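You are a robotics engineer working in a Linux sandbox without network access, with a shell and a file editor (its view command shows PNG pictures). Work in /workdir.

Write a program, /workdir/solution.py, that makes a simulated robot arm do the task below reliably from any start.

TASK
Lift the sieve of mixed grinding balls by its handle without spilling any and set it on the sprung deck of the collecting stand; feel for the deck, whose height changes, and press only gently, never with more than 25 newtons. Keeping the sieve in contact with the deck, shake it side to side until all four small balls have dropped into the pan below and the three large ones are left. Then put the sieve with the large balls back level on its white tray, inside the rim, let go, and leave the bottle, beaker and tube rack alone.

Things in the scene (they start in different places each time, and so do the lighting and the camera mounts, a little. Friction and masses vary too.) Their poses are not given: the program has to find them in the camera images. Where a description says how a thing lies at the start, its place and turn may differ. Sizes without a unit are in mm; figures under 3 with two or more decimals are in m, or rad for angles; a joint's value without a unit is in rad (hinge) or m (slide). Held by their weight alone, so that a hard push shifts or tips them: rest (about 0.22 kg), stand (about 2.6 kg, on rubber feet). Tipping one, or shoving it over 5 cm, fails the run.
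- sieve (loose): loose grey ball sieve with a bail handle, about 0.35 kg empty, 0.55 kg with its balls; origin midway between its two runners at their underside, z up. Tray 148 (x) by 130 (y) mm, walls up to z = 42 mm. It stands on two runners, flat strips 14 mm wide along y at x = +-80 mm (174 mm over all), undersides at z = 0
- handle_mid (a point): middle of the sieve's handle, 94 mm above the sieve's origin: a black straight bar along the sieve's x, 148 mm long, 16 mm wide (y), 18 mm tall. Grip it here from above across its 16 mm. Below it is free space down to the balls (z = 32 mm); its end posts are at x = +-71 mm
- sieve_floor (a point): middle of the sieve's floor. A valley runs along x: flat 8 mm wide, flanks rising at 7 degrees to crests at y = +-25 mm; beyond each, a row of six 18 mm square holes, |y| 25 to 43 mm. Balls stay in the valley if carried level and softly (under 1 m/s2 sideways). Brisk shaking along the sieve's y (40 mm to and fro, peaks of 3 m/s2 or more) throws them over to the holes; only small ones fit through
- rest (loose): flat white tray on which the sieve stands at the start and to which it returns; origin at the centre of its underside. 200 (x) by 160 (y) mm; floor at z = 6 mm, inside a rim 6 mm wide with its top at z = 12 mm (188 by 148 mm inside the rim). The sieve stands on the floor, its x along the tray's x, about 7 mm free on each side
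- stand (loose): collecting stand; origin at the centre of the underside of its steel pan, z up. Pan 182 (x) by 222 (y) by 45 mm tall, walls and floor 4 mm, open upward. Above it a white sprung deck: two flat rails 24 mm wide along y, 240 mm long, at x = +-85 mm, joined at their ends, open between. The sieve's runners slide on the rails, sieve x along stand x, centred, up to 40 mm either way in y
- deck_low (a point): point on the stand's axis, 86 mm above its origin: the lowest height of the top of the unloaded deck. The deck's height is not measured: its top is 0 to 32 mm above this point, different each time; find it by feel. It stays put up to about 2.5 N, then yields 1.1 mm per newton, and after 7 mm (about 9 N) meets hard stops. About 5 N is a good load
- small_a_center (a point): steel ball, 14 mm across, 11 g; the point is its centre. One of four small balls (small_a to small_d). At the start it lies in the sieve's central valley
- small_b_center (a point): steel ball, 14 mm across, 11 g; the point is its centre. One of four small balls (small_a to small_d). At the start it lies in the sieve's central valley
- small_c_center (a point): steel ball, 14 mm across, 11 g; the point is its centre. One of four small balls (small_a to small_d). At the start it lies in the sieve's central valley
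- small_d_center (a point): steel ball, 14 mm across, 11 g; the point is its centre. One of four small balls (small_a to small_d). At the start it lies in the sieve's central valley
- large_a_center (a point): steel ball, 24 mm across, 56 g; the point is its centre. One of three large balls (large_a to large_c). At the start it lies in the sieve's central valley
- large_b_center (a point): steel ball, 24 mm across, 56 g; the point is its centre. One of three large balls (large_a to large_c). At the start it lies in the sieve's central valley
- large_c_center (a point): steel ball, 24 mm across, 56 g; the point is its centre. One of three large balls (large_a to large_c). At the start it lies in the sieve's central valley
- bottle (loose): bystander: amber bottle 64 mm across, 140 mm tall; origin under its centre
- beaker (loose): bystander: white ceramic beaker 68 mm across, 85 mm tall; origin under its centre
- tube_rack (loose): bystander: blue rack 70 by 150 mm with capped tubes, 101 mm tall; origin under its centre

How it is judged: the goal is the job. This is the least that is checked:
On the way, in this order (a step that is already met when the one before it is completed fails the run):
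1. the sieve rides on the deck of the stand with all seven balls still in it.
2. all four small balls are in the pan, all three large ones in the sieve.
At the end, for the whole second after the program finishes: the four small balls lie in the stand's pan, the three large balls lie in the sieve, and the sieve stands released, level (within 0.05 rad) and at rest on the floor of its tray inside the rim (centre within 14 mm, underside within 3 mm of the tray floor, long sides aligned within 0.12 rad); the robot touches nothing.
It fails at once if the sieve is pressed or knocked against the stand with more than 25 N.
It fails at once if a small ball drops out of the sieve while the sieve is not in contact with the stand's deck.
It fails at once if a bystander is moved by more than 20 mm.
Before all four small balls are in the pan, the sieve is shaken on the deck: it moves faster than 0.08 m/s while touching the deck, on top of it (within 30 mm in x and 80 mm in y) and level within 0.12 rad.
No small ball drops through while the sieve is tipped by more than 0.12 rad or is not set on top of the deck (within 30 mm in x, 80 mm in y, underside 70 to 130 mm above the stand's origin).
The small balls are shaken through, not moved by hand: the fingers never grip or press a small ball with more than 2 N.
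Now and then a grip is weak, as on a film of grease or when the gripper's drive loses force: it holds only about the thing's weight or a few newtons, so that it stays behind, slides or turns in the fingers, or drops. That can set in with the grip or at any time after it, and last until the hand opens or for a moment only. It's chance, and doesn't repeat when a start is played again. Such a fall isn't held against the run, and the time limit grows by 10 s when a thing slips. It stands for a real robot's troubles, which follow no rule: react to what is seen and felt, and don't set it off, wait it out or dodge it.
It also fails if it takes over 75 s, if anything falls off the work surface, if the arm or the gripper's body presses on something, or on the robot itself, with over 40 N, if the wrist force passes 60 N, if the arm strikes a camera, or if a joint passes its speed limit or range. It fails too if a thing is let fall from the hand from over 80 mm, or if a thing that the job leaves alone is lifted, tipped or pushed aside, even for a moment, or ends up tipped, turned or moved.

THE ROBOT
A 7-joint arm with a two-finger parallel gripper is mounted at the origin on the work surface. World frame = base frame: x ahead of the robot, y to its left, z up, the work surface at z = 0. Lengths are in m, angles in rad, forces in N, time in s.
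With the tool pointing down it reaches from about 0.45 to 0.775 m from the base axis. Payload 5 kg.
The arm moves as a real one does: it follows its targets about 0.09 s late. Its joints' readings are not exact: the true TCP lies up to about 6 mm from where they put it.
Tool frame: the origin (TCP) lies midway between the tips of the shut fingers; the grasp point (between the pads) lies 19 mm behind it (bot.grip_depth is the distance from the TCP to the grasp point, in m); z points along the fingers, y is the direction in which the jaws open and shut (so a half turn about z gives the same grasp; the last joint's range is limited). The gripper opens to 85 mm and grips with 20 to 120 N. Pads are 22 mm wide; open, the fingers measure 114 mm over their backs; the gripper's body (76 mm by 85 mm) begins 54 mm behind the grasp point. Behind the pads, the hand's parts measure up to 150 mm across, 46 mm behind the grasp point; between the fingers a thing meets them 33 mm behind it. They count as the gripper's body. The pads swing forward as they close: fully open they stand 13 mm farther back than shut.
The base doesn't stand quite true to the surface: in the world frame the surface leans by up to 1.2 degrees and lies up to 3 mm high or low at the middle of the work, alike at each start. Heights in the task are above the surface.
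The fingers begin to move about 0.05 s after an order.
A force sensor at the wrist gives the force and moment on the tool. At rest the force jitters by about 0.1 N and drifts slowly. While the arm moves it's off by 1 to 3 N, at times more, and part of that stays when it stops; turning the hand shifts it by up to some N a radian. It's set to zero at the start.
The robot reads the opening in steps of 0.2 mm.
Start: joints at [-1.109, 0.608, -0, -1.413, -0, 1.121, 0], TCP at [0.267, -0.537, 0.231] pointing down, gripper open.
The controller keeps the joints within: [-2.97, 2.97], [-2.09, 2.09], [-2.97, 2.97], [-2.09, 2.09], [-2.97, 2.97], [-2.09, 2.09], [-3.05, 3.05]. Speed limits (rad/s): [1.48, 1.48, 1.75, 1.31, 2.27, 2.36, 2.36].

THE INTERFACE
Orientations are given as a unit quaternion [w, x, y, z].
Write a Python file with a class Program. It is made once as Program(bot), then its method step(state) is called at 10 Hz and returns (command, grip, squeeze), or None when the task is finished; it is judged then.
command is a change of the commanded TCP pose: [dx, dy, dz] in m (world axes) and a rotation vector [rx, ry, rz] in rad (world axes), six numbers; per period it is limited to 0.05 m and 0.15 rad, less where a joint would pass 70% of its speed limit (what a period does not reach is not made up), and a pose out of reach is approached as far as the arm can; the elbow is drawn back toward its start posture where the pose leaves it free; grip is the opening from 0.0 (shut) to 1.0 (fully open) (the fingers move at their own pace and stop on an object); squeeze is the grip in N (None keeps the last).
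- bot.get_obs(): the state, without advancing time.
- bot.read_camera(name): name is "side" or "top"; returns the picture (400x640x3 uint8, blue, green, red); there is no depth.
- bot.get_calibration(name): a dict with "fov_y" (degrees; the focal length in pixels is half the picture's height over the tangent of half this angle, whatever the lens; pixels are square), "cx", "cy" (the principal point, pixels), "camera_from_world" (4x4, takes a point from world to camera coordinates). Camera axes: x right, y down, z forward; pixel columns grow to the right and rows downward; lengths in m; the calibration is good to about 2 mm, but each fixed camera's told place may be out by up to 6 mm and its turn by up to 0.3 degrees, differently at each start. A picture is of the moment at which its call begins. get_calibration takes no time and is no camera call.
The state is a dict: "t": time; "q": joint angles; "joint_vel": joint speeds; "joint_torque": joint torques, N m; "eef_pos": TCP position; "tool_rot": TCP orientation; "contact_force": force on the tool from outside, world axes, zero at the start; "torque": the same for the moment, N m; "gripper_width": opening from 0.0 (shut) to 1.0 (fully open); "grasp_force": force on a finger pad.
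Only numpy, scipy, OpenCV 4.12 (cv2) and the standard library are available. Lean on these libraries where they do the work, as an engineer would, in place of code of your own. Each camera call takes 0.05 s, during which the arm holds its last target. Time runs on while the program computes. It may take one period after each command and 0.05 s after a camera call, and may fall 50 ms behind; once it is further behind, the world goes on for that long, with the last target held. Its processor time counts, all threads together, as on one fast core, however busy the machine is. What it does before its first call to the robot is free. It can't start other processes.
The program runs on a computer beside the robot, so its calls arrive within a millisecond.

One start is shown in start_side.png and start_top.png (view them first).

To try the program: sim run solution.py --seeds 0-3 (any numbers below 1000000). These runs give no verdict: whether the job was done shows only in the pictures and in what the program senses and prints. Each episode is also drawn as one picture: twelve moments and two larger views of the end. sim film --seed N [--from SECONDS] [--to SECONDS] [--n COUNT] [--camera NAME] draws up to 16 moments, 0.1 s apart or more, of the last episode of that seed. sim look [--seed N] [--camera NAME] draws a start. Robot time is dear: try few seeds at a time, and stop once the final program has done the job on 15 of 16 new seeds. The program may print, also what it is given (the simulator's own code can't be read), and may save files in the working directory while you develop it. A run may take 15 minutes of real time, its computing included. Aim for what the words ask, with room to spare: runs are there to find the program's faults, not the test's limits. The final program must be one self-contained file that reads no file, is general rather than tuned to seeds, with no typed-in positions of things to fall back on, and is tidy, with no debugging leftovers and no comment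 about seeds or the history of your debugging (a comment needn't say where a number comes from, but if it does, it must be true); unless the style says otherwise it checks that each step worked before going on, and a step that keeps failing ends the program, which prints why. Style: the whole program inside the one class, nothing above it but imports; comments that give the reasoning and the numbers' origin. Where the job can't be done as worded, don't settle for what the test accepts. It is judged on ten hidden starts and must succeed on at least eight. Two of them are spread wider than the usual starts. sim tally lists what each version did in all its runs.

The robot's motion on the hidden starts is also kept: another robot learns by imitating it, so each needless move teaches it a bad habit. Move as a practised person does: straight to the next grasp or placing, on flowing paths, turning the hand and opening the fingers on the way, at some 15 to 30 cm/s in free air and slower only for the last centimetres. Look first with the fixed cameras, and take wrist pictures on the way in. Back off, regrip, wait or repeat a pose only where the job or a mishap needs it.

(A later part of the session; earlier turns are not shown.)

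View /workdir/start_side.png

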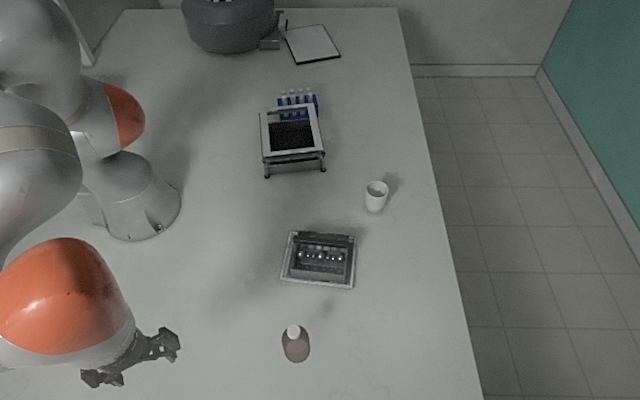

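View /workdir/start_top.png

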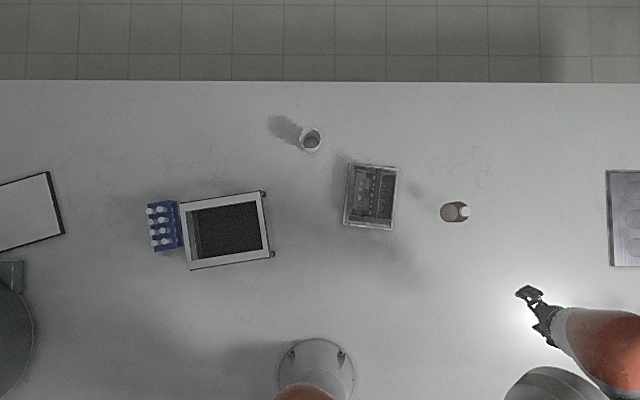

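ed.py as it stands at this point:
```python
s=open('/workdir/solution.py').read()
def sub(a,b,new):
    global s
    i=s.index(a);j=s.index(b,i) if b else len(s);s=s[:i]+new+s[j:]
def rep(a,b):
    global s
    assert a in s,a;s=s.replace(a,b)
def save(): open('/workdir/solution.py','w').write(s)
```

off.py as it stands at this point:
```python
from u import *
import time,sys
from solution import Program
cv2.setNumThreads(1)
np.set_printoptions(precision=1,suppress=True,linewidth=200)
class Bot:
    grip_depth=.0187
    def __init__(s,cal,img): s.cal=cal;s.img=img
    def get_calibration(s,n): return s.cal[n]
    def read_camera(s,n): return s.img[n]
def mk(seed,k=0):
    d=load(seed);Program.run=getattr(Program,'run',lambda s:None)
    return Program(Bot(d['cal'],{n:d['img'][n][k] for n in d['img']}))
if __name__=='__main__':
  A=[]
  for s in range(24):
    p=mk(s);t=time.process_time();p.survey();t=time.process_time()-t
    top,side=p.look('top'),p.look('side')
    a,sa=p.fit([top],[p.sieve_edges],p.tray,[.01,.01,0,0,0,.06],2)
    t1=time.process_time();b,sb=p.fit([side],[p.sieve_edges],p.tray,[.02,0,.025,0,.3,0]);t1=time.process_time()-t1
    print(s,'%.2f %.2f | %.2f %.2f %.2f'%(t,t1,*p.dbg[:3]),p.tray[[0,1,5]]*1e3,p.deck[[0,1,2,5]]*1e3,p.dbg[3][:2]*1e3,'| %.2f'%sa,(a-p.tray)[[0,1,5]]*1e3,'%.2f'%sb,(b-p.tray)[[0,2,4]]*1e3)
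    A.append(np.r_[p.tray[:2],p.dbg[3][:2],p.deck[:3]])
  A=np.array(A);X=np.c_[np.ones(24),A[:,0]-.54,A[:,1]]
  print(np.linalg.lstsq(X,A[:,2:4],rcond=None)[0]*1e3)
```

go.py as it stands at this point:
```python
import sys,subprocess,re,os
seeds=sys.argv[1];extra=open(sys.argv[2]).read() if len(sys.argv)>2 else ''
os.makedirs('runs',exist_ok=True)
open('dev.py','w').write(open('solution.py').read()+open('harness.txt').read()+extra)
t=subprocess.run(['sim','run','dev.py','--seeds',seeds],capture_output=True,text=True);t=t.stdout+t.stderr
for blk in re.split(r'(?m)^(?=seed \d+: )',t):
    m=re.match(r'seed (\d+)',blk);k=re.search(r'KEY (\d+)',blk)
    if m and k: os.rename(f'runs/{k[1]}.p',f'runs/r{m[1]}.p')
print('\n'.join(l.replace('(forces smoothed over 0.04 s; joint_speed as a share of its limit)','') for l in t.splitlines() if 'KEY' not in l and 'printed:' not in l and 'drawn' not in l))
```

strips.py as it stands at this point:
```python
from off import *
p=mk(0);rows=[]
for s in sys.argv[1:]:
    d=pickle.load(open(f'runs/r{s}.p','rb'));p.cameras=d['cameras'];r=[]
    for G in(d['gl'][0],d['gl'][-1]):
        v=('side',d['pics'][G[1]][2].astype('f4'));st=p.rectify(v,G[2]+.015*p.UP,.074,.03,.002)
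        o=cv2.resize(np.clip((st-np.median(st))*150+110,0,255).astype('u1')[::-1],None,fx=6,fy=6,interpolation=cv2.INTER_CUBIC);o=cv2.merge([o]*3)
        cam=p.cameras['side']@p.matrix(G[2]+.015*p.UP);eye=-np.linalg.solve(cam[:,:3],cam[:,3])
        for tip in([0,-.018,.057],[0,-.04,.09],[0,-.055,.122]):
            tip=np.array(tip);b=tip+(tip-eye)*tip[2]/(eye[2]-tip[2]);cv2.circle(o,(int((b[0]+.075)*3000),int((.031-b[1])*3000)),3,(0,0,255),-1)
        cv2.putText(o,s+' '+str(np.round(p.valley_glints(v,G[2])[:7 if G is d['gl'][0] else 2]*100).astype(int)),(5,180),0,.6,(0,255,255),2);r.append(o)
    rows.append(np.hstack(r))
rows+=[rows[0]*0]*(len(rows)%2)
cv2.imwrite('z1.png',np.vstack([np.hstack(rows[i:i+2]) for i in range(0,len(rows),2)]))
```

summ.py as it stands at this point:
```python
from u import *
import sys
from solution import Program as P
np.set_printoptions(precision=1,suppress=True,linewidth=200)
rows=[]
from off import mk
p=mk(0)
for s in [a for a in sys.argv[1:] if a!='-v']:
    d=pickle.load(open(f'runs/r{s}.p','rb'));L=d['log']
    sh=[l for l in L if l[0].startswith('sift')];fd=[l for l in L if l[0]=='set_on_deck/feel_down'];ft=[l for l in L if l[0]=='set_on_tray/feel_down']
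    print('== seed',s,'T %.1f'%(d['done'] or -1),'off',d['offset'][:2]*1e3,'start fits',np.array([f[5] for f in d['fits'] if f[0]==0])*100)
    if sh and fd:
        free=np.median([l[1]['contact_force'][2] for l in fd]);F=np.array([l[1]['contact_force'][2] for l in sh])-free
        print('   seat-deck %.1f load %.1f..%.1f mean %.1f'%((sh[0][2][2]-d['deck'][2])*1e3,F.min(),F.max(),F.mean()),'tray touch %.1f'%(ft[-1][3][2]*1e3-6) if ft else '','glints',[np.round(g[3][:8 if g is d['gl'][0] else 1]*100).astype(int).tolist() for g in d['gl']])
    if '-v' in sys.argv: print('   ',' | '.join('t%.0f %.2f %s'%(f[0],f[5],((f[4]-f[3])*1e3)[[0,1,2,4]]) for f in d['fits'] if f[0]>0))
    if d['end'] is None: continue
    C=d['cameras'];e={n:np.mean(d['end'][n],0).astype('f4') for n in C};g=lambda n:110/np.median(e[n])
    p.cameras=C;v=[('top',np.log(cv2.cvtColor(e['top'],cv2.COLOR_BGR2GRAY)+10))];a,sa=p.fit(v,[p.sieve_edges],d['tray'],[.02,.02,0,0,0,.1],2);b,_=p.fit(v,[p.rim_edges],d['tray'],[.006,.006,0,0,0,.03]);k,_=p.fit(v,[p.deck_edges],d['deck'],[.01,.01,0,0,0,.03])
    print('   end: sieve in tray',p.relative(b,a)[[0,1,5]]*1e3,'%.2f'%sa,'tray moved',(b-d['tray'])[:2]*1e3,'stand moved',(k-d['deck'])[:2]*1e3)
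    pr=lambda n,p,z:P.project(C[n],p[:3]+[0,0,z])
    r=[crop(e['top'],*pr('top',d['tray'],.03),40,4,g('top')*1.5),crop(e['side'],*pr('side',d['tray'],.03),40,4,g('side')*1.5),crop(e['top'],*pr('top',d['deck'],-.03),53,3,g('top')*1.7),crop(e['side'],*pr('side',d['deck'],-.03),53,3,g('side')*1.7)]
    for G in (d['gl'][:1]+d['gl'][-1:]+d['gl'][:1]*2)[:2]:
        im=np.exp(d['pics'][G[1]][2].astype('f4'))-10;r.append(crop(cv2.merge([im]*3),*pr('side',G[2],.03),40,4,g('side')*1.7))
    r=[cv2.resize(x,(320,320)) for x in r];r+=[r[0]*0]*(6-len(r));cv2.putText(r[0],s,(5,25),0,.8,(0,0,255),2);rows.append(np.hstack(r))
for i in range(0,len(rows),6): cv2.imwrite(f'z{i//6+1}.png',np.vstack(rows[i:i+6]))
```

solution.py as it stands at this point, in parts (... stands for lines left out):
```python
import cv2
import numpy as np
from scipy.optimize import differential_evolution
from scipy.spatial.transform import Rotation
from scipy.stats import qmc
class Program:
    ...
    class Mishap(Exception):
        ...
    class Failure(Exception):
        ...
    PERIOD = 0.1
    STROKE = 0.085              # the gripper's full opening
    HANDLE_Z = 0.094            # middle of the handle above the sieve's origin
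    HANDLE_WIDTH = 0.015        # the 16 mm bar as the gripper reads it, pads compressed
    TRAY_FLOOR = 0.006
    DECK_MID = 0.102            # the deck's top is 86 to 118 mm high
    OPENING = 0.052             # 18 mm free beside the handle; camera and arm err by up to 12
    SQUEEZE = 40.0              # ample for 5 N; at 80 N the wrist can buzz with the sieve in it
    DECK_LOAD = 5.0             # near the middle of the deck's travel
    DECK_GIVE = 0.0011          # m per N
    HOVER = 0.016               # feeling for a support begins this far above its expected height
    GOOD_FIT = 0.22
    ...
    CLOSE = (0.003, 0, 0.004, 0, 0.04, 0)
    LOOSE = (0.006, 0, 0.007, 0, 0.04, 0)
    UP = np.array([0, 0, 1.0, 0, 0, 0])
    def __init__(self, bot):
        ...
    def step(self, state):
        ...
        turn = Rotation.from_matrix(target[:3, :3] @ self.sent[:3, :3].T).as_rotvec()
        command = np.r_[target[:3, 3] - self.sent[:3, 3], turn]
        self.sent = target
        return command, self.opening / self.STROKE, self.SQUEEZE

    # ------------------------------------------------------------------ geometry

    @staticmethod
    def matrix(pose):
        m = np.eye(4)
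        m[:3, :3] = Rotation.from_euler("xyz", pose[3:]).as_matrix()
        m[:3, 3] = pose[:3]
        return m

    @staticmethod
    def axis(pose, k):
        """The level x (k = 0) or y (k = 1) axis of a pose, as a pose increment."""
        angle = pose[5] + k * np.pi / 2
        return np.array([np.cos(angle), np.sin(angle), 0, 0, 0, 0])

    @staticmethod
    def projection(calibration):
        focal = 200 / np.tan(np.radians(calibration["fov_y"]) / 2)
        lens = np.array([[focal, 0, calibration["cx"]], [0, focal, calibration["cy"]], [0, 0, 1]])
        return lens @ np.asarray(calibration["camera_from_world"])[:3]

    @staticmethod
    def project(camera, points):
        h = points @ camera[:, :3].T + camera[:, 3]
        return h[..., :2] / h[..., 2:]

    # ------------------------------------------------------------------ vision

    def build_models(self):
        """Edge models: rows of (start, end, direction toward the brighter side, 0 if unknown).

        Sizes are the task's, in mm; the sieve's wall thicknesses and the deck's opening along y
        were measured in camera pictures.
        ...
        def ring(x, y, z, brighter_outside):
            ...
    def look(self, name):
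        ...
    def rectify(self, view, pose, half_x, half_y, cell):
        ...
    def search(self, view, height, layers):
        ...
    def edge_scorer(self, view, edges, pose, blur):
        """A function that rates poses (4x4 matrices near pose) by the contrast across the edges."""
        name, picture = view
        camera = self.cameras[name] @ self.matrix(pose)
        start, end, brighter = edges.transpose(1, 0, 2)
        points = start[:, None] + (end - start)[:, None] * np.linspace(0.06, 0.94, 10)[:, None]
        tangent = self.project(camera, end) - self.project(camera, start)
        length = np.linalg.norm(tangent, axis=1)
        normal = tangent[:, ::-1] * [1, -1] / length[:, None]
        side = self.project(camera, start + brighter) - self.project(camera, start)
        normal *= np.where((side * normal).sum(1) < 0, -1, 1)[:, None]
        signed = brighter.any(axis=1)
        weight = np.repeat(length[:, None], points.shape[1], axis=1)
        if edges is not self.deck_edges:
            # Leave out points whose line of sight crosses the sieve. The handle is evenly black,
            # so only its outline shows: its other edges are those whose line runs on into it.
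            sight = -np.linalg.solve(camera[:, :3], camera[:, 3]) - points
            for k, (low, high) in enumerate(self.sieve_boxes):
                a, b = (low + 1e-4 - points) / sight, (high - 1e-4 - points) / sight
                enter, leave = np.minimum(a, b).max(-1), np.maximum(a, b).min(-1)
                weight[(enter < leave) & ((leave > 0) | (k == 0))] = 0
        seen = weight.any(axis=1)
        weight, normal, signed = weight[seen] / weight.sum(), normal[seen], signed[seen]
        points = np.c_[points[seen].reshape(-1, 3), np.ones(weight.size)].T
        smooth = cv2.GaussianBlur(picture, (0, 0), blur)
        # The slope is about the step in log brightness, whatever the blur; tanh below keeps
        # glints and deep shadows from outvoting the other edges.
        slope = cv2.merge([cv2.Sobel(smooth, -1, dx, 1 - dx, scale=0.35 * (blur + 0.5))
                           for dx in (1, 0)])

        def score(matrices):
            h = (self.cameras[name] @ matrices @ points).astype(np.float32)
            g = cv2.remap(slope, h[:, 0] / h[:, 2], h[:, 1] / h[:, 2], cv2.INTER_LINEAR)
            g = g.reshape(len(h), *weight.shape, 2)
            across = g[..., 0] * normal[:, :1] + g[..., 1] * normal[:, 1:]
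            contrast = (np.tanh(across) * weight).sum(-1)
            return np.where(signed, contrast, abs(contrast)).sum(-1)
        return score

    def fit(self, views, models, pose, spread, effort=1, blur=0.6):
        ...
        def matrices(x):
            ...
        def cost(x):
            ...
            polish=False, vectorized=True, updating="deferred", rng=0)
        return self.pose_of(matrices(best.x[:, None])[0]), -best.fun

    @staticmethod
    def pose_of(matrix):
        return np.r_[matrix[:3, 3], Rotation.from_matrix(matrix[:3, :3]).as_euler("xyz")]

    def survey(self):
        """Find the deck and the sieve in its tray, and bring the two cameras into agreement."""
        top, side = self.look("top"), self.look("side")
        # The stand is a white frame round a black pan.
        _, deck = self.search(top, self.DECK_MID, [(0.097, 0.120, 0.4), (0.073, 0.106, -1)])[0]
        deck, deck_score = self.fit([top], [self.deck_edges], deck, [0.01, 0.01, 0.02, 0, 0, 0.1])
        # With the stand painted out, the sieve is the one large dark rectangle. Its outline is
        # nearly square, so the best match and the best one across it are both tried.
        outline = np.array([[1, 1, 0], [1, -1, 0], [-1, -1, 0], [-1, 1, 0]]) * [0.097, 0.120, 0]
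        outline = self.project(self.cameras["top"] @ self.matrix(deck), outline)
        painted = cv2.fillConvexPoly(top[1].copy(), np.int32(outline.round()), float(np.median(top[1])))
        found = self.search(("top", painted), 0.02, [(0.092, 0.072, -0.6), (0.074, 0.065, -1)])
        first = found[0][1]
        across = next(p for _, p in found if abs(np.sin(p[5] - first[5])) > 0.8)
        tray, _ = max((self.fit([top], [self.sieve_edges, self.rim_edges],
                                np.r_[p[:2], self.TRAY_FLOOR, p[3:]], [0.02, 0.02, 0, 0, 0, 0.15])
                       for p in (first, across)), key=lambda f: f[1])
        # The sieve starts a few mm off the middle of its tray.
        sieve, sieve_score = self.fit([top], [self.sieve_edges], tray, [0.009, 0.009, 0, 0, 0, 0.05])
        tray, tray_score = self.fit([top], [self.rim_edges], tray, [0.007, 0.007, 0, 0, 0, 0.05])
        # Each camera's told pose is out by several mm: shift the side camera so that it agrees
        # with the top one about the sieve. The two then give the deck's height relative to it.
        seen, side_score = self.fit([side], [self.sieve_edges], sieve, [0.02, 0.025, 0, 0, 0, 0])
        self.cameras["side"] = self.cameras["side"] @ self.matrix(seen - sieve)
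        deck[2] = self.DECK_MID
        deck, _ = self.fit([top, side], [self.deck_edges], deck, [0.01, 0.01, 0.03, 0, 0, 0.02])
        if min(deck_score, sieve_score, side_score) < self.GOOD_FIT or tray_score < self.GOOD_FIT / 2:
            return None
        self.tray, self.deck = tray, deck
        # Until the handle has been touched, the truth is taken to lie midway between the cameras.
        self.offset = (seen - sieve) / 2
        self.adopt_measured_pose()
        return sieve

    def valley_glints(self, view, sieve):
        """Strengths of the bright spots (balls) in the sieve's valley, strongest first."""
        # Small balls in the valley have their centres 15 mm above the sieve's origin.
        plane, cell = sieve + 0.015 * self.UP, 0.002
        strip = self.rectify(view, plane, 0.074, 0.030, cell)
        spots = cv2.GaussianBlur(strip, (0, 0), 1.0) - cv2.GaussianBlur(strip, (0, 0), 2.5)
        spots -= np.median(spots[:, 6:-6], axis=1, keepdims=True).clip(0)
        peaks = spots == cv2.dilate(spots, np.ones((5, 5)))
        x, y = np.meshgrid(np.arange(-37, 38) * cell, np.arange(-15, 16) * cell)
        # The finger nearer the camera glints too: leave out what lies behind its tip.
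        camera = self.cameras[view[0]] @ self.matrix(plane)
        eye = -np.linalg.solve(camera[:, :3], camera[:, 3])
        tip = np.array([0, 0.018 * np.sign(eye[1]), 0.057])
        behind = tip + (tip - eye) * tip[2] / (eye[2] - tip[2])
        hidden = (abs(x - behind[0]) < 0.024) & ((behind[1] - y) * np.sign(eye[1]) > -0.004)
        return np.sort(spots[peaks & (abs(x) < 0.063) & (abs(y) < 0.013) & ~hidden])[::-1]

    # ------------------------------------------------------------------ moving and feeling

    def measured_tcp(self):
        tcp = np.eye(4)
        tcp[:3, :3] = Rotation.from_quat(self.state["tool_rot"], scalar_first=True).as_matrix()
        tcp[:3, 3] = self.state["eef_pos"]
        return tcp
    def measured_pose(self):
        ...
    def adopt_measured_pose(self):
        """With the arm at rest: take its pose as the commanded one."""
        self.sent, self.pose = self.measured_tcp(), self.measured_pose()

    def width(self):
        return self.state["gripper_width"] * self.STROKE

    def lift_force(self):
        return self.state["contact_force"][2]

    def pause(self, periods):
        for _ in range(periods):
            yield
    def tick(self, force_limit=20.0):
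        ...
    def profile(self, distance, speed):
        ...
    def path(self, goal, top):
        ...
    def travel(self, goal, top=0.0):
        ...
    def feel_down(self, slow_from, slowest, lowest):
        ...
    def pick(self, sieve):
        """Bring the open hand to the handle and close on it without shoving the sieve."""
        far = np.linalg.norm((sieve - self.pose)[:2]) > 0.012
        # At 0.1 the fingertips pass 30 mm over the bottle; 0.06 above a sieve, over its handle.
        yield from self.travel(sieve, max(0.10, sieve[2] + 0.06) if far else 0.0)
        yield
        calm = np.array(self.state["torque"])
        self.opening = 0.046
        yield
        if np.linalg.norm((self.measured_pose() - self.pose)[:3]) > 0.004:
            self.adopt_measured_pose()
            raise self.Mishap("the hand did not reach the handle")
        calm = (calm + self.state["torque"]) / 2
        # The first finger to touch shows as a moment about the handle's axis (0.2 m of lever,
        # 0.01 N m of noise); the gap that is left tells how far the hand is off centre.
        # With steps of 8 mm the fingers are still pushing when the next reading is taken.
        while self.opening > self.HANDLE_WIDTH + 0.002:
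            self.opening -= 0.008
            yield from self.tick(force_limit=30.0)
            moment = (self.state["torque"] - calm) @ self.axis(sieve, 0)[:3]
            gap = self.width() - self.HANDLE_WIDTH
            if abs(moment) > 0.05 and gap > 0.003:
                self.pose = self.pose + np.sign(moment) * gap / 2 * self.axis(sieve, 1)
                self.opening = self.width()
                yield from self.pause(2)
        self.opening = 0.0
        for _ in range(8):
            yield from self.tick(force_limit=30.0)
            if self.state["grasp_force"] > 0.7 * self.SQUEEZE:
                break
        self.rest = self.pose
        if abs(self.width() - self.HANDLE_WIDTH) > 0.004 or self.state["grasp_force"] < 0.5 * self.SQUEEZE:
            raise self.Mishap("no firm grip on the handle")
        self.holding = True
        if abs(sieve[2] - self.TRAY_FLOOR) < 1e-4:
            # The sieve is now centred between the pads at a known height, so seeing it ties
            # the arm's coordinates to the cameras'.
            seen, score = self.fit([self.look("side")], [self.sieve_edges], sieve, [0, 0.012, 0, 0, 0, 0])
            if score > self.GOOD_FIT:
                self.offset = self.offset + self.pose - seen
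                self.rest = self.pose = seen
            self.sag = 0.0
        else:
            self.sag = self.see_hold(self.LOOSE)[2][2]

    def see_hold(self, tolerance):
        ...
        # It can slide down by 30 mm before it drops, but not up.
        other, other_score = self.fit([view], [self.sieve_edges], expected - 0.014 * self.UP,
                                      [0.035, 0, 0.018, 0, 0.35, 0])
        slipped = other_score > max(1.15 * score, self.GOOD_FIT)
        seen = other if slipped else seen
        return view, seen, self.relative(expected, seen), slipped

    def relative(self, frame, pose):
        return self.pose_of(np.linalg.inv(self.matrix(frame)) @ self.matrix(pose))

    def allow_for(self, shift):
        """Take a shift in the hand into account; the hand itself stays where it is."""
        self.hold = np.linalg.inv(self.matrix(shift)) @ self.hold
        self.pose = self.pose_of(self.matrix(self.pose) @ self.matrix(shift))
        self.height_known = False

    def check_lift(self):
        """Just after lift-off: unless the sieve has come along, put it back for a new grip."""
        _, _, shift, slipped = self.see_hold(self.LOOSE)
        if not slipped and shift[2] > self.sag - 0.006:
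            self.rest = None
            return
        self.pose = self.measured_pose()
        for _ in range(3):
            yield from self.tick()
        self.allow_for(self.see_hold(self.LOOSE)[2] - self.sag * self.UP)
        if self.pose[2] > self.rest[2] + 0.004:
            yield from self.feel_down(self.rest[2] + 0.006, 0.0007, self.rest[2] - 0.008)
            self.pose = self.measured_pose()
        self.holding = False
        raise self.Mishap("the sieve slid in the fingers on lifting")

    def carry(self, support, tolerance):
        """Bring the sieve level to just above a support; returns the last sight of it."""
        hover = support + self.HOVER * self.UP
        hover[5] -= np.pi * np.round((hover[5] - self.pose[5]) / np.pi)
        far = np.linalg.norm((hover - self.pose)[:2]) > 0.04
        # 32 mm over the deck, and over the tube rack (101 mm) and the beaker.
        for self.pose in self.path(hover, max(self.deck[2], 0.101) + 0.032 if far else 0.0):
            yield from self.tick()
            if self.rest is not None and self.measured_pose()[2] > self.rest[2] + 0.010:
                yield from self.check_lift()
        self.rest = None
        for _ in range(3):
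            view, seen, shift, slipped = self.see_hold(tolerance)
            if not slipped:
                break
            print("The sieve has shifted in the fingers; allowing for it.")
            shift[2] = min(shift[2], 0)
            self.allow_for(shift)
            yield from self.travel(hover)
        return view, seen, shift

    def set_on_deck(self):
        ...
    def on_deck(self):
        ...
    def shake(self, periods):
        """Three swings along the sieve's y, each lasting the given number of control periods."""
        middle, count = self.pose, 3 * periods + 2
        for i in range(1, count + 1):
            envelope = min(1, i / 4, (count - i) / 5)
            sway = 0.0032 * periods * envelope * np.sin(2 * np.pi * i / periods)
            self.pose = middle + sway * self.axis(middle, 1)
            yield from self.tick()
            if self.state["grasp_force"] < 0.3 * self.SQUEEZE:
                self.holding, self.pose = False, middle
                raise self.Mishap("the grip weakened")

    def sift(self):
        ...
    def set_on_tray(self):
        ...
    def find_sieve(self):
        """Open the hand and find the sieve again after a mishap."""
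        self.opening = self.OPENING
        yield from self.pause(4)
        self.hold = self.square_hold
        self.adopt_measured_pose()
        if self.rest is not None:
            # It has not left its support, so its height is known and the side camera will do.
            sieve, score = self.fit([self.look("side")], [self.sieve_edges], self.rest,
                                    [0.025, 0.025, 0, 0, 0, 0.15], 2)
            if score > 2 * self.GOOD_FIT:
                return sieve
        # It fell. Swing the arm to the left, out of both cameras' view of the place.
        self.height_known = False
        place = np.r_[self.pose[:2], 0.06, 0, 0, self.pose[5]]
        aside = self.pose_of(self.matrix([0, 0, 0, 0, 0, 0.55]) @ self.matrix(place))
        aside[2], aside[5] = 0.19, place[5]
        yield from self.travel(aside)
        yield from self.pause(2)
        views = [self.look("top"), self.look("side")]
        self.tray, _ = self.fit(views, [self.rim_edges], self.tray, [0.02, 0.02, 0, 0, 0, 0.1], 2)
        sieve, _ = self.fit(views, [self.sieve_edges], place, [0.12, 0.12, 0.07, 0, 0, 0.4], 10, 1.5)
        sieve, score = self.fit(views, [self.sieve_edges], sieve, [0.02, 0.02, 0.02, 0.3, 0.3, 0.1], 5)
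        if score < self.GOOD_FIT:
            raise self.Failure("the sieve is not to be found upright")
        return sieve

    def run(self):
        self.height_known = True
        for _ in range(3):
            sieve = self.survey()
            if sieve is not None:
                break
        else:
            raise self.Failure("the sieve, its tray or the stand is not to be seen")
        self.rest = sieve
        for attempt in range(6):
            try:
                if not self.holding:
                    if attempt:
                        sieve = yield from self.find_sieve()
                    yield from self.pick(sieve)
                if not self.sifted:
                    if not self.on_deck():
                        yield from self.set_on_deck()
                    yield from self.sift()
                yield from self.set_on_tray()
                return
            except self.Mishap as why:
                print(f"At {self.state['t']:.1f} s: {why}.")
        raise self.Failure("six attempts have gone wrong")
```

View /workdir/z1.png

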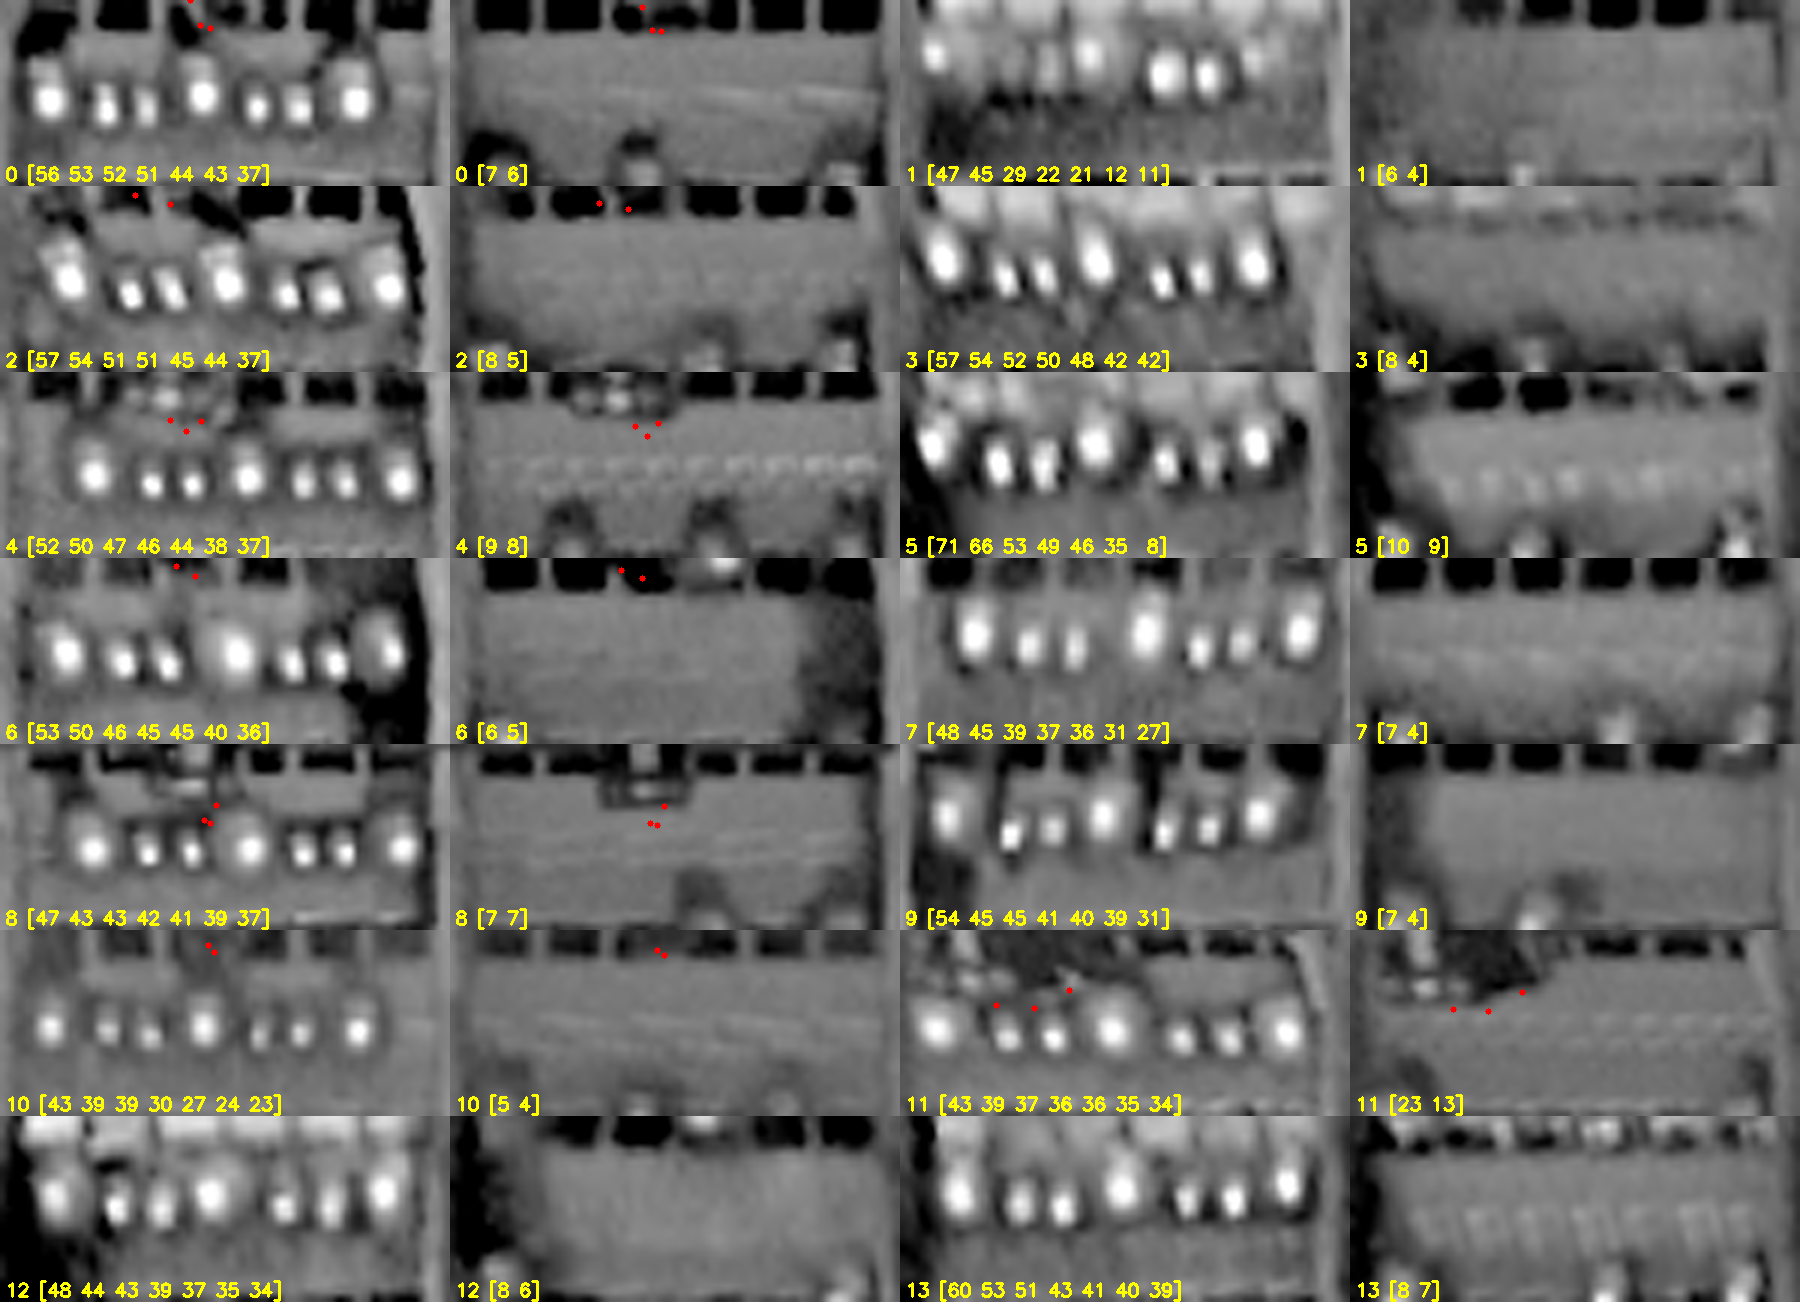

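```bash
cd /workdir; python3 - <<'E'
from ed import *
sub("        # The finger nearer the camera glints","    # ------------------------------------------------------------------ moving",'''        peaks &= (abs(x) < 0.063) & (abs(y) < 0.013)
        # The finger nearer the camera glints too: leave out what its tip and its knuckle hide.
        eye = self.eye(self.cameras[view[0]] @ self.matrix(plane))
        near = np.sign(eye[1])
        for part in np.array([[0, 0.018 * near, 0.057], [0, 0.055 * near, 0.122]]):
            behind = part + (part - eye) * part[2] / (eye[2] - part[2])
            peaks &= (abs(x - behind[0]) > 0.027) | ((y - behind[1]) * near > 0.004)
        return np.sort(np.r_[spots[peaks], np.zeros(7)])[::-1]

''')
rep("sight = -np.linalg.solve(camera[:, :3], camera[:, 3]) - points","sight = self.eye(camera) - points")
rep("    # ------------------------------------------------------------------ vision",'''    @staticmethod
    def eye(camera):
        return -np.linalg.solve(camera[:, :3], camera[:, 3])

    # ------------------------------------------------------------------ vision''')
# shared helpers into the geometry section
sub("    @staticmethod\n    def pose_of","    def survey","")
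sub("    def relative(","    def allow_for","")
rep("    @staticmethod\n    def axis",'''    @staticmethod
    def pose_of(matrix):
        return np.r_[matrix[:3, 3], Rotation.from_matrix(matrix[:3, :3]).as_euler("xyz")]

    def relative(self, frame, pose):
        return self.pose_of(np.linalg.inv(self.matrix(frame)) @ self.matrix(pose))

    @staticmethod
    def axis''')
rep('''        if abs(sieve[2] - self.TRAY_FLOOR) < 1e-4:
''','''        self.height_known = abs(sieve[2] - self.TRAY_FLOOR) < 1e-6
        if self.height_known:
''')
rep("        self.height_known = True\n","")
rep("        self.height_known = False\n        place","        place")
rep("""        if not slipped and shift[2] > self.sag - 0.006:
""","""        if not (slipped or shift[2] < self.sag - 0.006 or self.grip_is_weak()):
""")
rep("""if self.state["grasp_force"] < 0.3 * self.SQUEEZE:""","if self.grip_is_weak():")
rep(""" or self.state["grasp_force"] < 0.5 * self.SQUEEZE:"""," or self.grip_is_weak():")
rep("    def lift_force(",'''    def grip_is_weak(self):
        return self.state["grasp_force"] < 0.3 * self.SQUEEZE

    def lift_force(''')
rep("""        far = np.linalg.norm((hover - self.pose)[:2]) > 0.04
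        # 32 mm over the deck, and over the tube rack (101 mm) and the beaker.
        for self.pose in self.path(hover, max(self.deck[2], 0.101) + 0.032 if far else 0.0):
""","""        # The way leads 32 mm over the deck, the tube rack (101 mm) and the beaker, and higher by
        # what a tilted sieve's lowest corner needs.
        tilt = np.linalg.norm(self.pose[3:5])
        top = max(self.deck[2], 0.101) + 0.032 + 0.1 * tilt
        far = np.linalg.norm((hover - self.pose)[:2]) > 0.03 or tilt > 0.08
        for self.pose in self.path(hover, top if far else 0.0):
""")
rep("score > 2 * self.GOOD_FIT","score > 1.2 * self.GOOD_FIT")
rep("""        self.tray, _ = self.fit(views, [self.rim_edges], self.tray, [0.02, 0.02, 0, 0, 0, 0.1], 2)
""","""        # The fall may have knocked the light tray aside.
        _, score = self.fit(views, [self.rim_edges], self.tray, [0.002, 0.002, 0, 0, 0, 0.01])
        tray, moved_score = self.fit(views, [self.rim_edges], self.tray, [0.03, 0.03, 0, 0, 0, 0.15], 4)
        if moved_score > max(1.3 * score, self.GOOD_FIT / 2):
            self.tray = tray
""")
save()
E
python3 strips.py 0 1 2 3 4 5 6 7 8 9 10 11 12 13; python3 - <<'E'
from off import *
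p=mk(0)
for s in range(14):
    d=pickle.load(open(f'runs/r{s}.p','rb'));p.cameras=d['cameras']
    print(s,[np.round(p.valley_glints(('side',d['pics'][G[1]][2].astype('f4')),G[2])[:7 if G is d['gl'][0] else 1]*100).astype(int).tolist() for G in d['gl'][:3]])
E
cat > f1.txt <<'E'

def _fault(s,w,st,r):
    # dev-only: emulate a lost grip by easing the fingers open
    mode=MODES[int(abs(s.cal['top']['camera_from_world'][0,3]*1e9)%1e8)%len(MODES)] if not hasattr(s,'mode') else s.mode
    if not hasattr(s,'mode'): s.mode=mode;print('MODE',mode)
    phase,frac=mode
    if s.fn==0 and w.startswith(phase+'/carry'):
        a,b=(s.tray,s.deck) if phase=='set_on_deck' else (s.deck,s.tray)
        if frac==0 or np.linalg.norm((s.measured_pose()-a)[:2])>frac*np.linalg.norm((b-a)[:2]): s.fn=1;print('fault at',st['t'])
    if s.fn>0:
        if r[1]>.3 or (frac>0 and s.fn>2): s.fn=-1
        else: s.fn+=1;return r[0],.215,r[2]
    return r
Program.FAULT=_fault
E
t(){ (cat f1.txt; echo "MODES=[$2]") > f2.txt; python3 go.py $1 f2.txt; }
t 14 "('set_on_deck',0)"; t 15 "('set_on_tray',0)"; t 16 "('set_on_tray',.3)"; t 17 "('set_on_tray',.8)"; t 18 "('set_on_deck',.97)";  t 19 "('set_on_deck',.3)"; python3 summ.py 14 15 16 17 18 19
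```

View /workdir/z1.png

```text
0 [[56, 53, 52, 51, 44, 43, 37], [8], [8]]
1 [[47, 45, 29, 22, 21, 12, 11], [6]]
2 [[57, 54, 51, 51, 45, 44, 37], [8]]
3 [[57, 54, 52, 50, 48, 42, 42], [8]]
4 [[52, 50, 47, 46, 44, 38, 37], [9]]
5 [[71, 66, 53, 49, 46, 35, 8], [10]]
6 [[53, 50, 46, 45, 45, 40, 36], [6]]
7 [[48, 45, 39, 37, 36, 31, 27], [7]]
8 [[47, 43, 43, 42, 41, 39, 37], [7], [6]]
9 [[54, 45, 45, 41, 40, 39, 31], [7], [7]]
10 [[43, 39, 39, 30, 27, 24, 23], [4], [5]]
11 [[43, 39, 37, 36, 36, 35, 34], [5], [3]]
12 [[48, 44, 43, 39, 37, 35, 34], [6], [8]]
13 [[60, 53, 51, 43, 41, 40, 39], [8], [8]]
seed 14: ran (25.05 s)
  peaks : {'wrist_N': 12.72, 'joint_speed': 0.36}
    MODE ('set_on_deck', 0)
    fault at 3.5
    At 4.3 s: the sieve slid in the fingers on lifting.
    done 20.4
1 run
seed 15: ran (27.4 s)
  peaks : {'wrist_N': 8.24, 'joint_speed': 0.43}
    MODE ('set_on_tray', 0)
    fault at 13.1
    At 13.9 s: the sieve slid in the fingers on lifting.
    done 22.6
1 run
seed 16: stopped at 33.27 s: the force at the wrist passed 60 N (33.27 s, 0.54 s of it while the program computed)
  peaks : {'wrist_N': 73.95, 'joint_speed': 0.3}
    MODE ('set_on_tray', 0.3)
    fault at 12.5
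    At 12.9 s: the sieve slipped out of the fingers.
    At 19.9 s: no firm grip on the handle.
    At 27.2 s: no firm grip on the handle.
    At 33.2 s: unexpected contact.
1 run
seed 17: ran (31.76 s, 0.16 s of it while the program computed)
  peaks : {'wrist_N': 7.41, 'joint_speed': 0.37}
    MODE ('set_on_tray', 0.8)
    fault at 15.7
    At 16.1 s: the sieve slipped out of the fingers.
    done 27.1
1 run
seed 18: ran (23.45 s)
  peaks : {'wrist_N': 7.24, 'joint_speed': 0.4}
    MODE ('set_on_deck', 0.97)
    fault at 7.3
    The sieve has shifted in the fingers; allowing for it.
    done 18.7
1 run
seed 19: ran (26.57 s, 0.27 s of it while the program computed)
  peaks : {'wrist_N': 6.98, 'joint_speed': 0.35}
    MODE ('set_on_deck', 0.3)
    fault at 6.05
    At 6.5 s: the sieve slipped out of the fingers.
    At 13.3 s: no firm grip on the handle.
    At 15.2 s: no firm grip on the handle.
    At 17.2 s: no firm grip on the handle.
    At 19.1 s: no firm grip on the handle.
    At 21.1 s: no firm grip on the handle.
    FAILURE six attempts have gone wrong
    done 21.1
1 run
== seed 14 T 20.4 off [ 0.2 -3.7] start fits [80.1 41.3 15.2 50.1 38.6 40.9 75.6]
   seat-deck 3.9 load 4.3..6.1 mean 5.3 tray touch 0.3 glints [[52, 46, 44, 42, 38, 37, 37, 5], [10], [10]]
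   end: sieve in tray [-2.7  0.2 11.1] 0.49 tray moved [0.8 0.1] stand moved [-0.2 -0.1]
== seed 15 T 22.6 off [-0.8 -5.2] start fits [63.  19.6  9.5 33.6 20.3 42.4 61.7]
   seat-deck -3.5 load 3.5..6.2 mean 5.3 tray touch 1.8 glints [[56, 54, 49, 48, 48, 44, 40, 0], [13], [13]]
   end: sieve in tray [ 0.6 -0.5 -5.6] 0.37 tray moved [0.5 1. ] stand moved [ 0.7 -0.9]
== seed 16 T -1.0 off [3.  3.5] start fits [67.5 35.1 17.8 45.3 34.8 40.5 63.5]
   seat-deck -0.3 load 4.3..6.2 mean 5.4  glints [[54, 54, 51, 47, 42, 28, 27, 8], [8], [9]]
== seed 17 T 27.1 off [ 1.6 -8.4] start fits [67.7 32.1  8.7 43.2 35.4 43.  67. ]
   seat-deck -2.4 load 3.4..5.8 mean 4.8 tray touch 2.0 glints [[70, 66, 62, 61, 59, 55, 51, 3], [13], [12]]
   end: sieve in tray [  0.6  -0.9 -10.4] 0.38 tray moved [-0.5  1.4] stand moved [-0.1 -0. ]
== seed 18 T 18.7 off [-1.3 -5.5] start fits [73.6 32.  16.1 38.1 32.7 50.3 61.4]
   seat-deck 0.2 load 4.8..6.9 mean 5.6 tray touch 4.1 glints [[61, 48, 47, 44, 40, 37, 35, 13], [11], [11]]
   end: sieve in tray [1.1 0.4 9.1] 0.36 tray moved [0.2 0.7] stand moved [ 1.1 -0.9]
== seed 19 T 21.1 off [ -4.1 -12.2] start fits [71.2 26.3 18.1 35.1 35.8 46.4 63.8]
   end: sieve in tray [19.2 -2.9 19.7] 0.13 tray moved [-0.5 -1.3] stand moved [-1.2 -1.3]
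```

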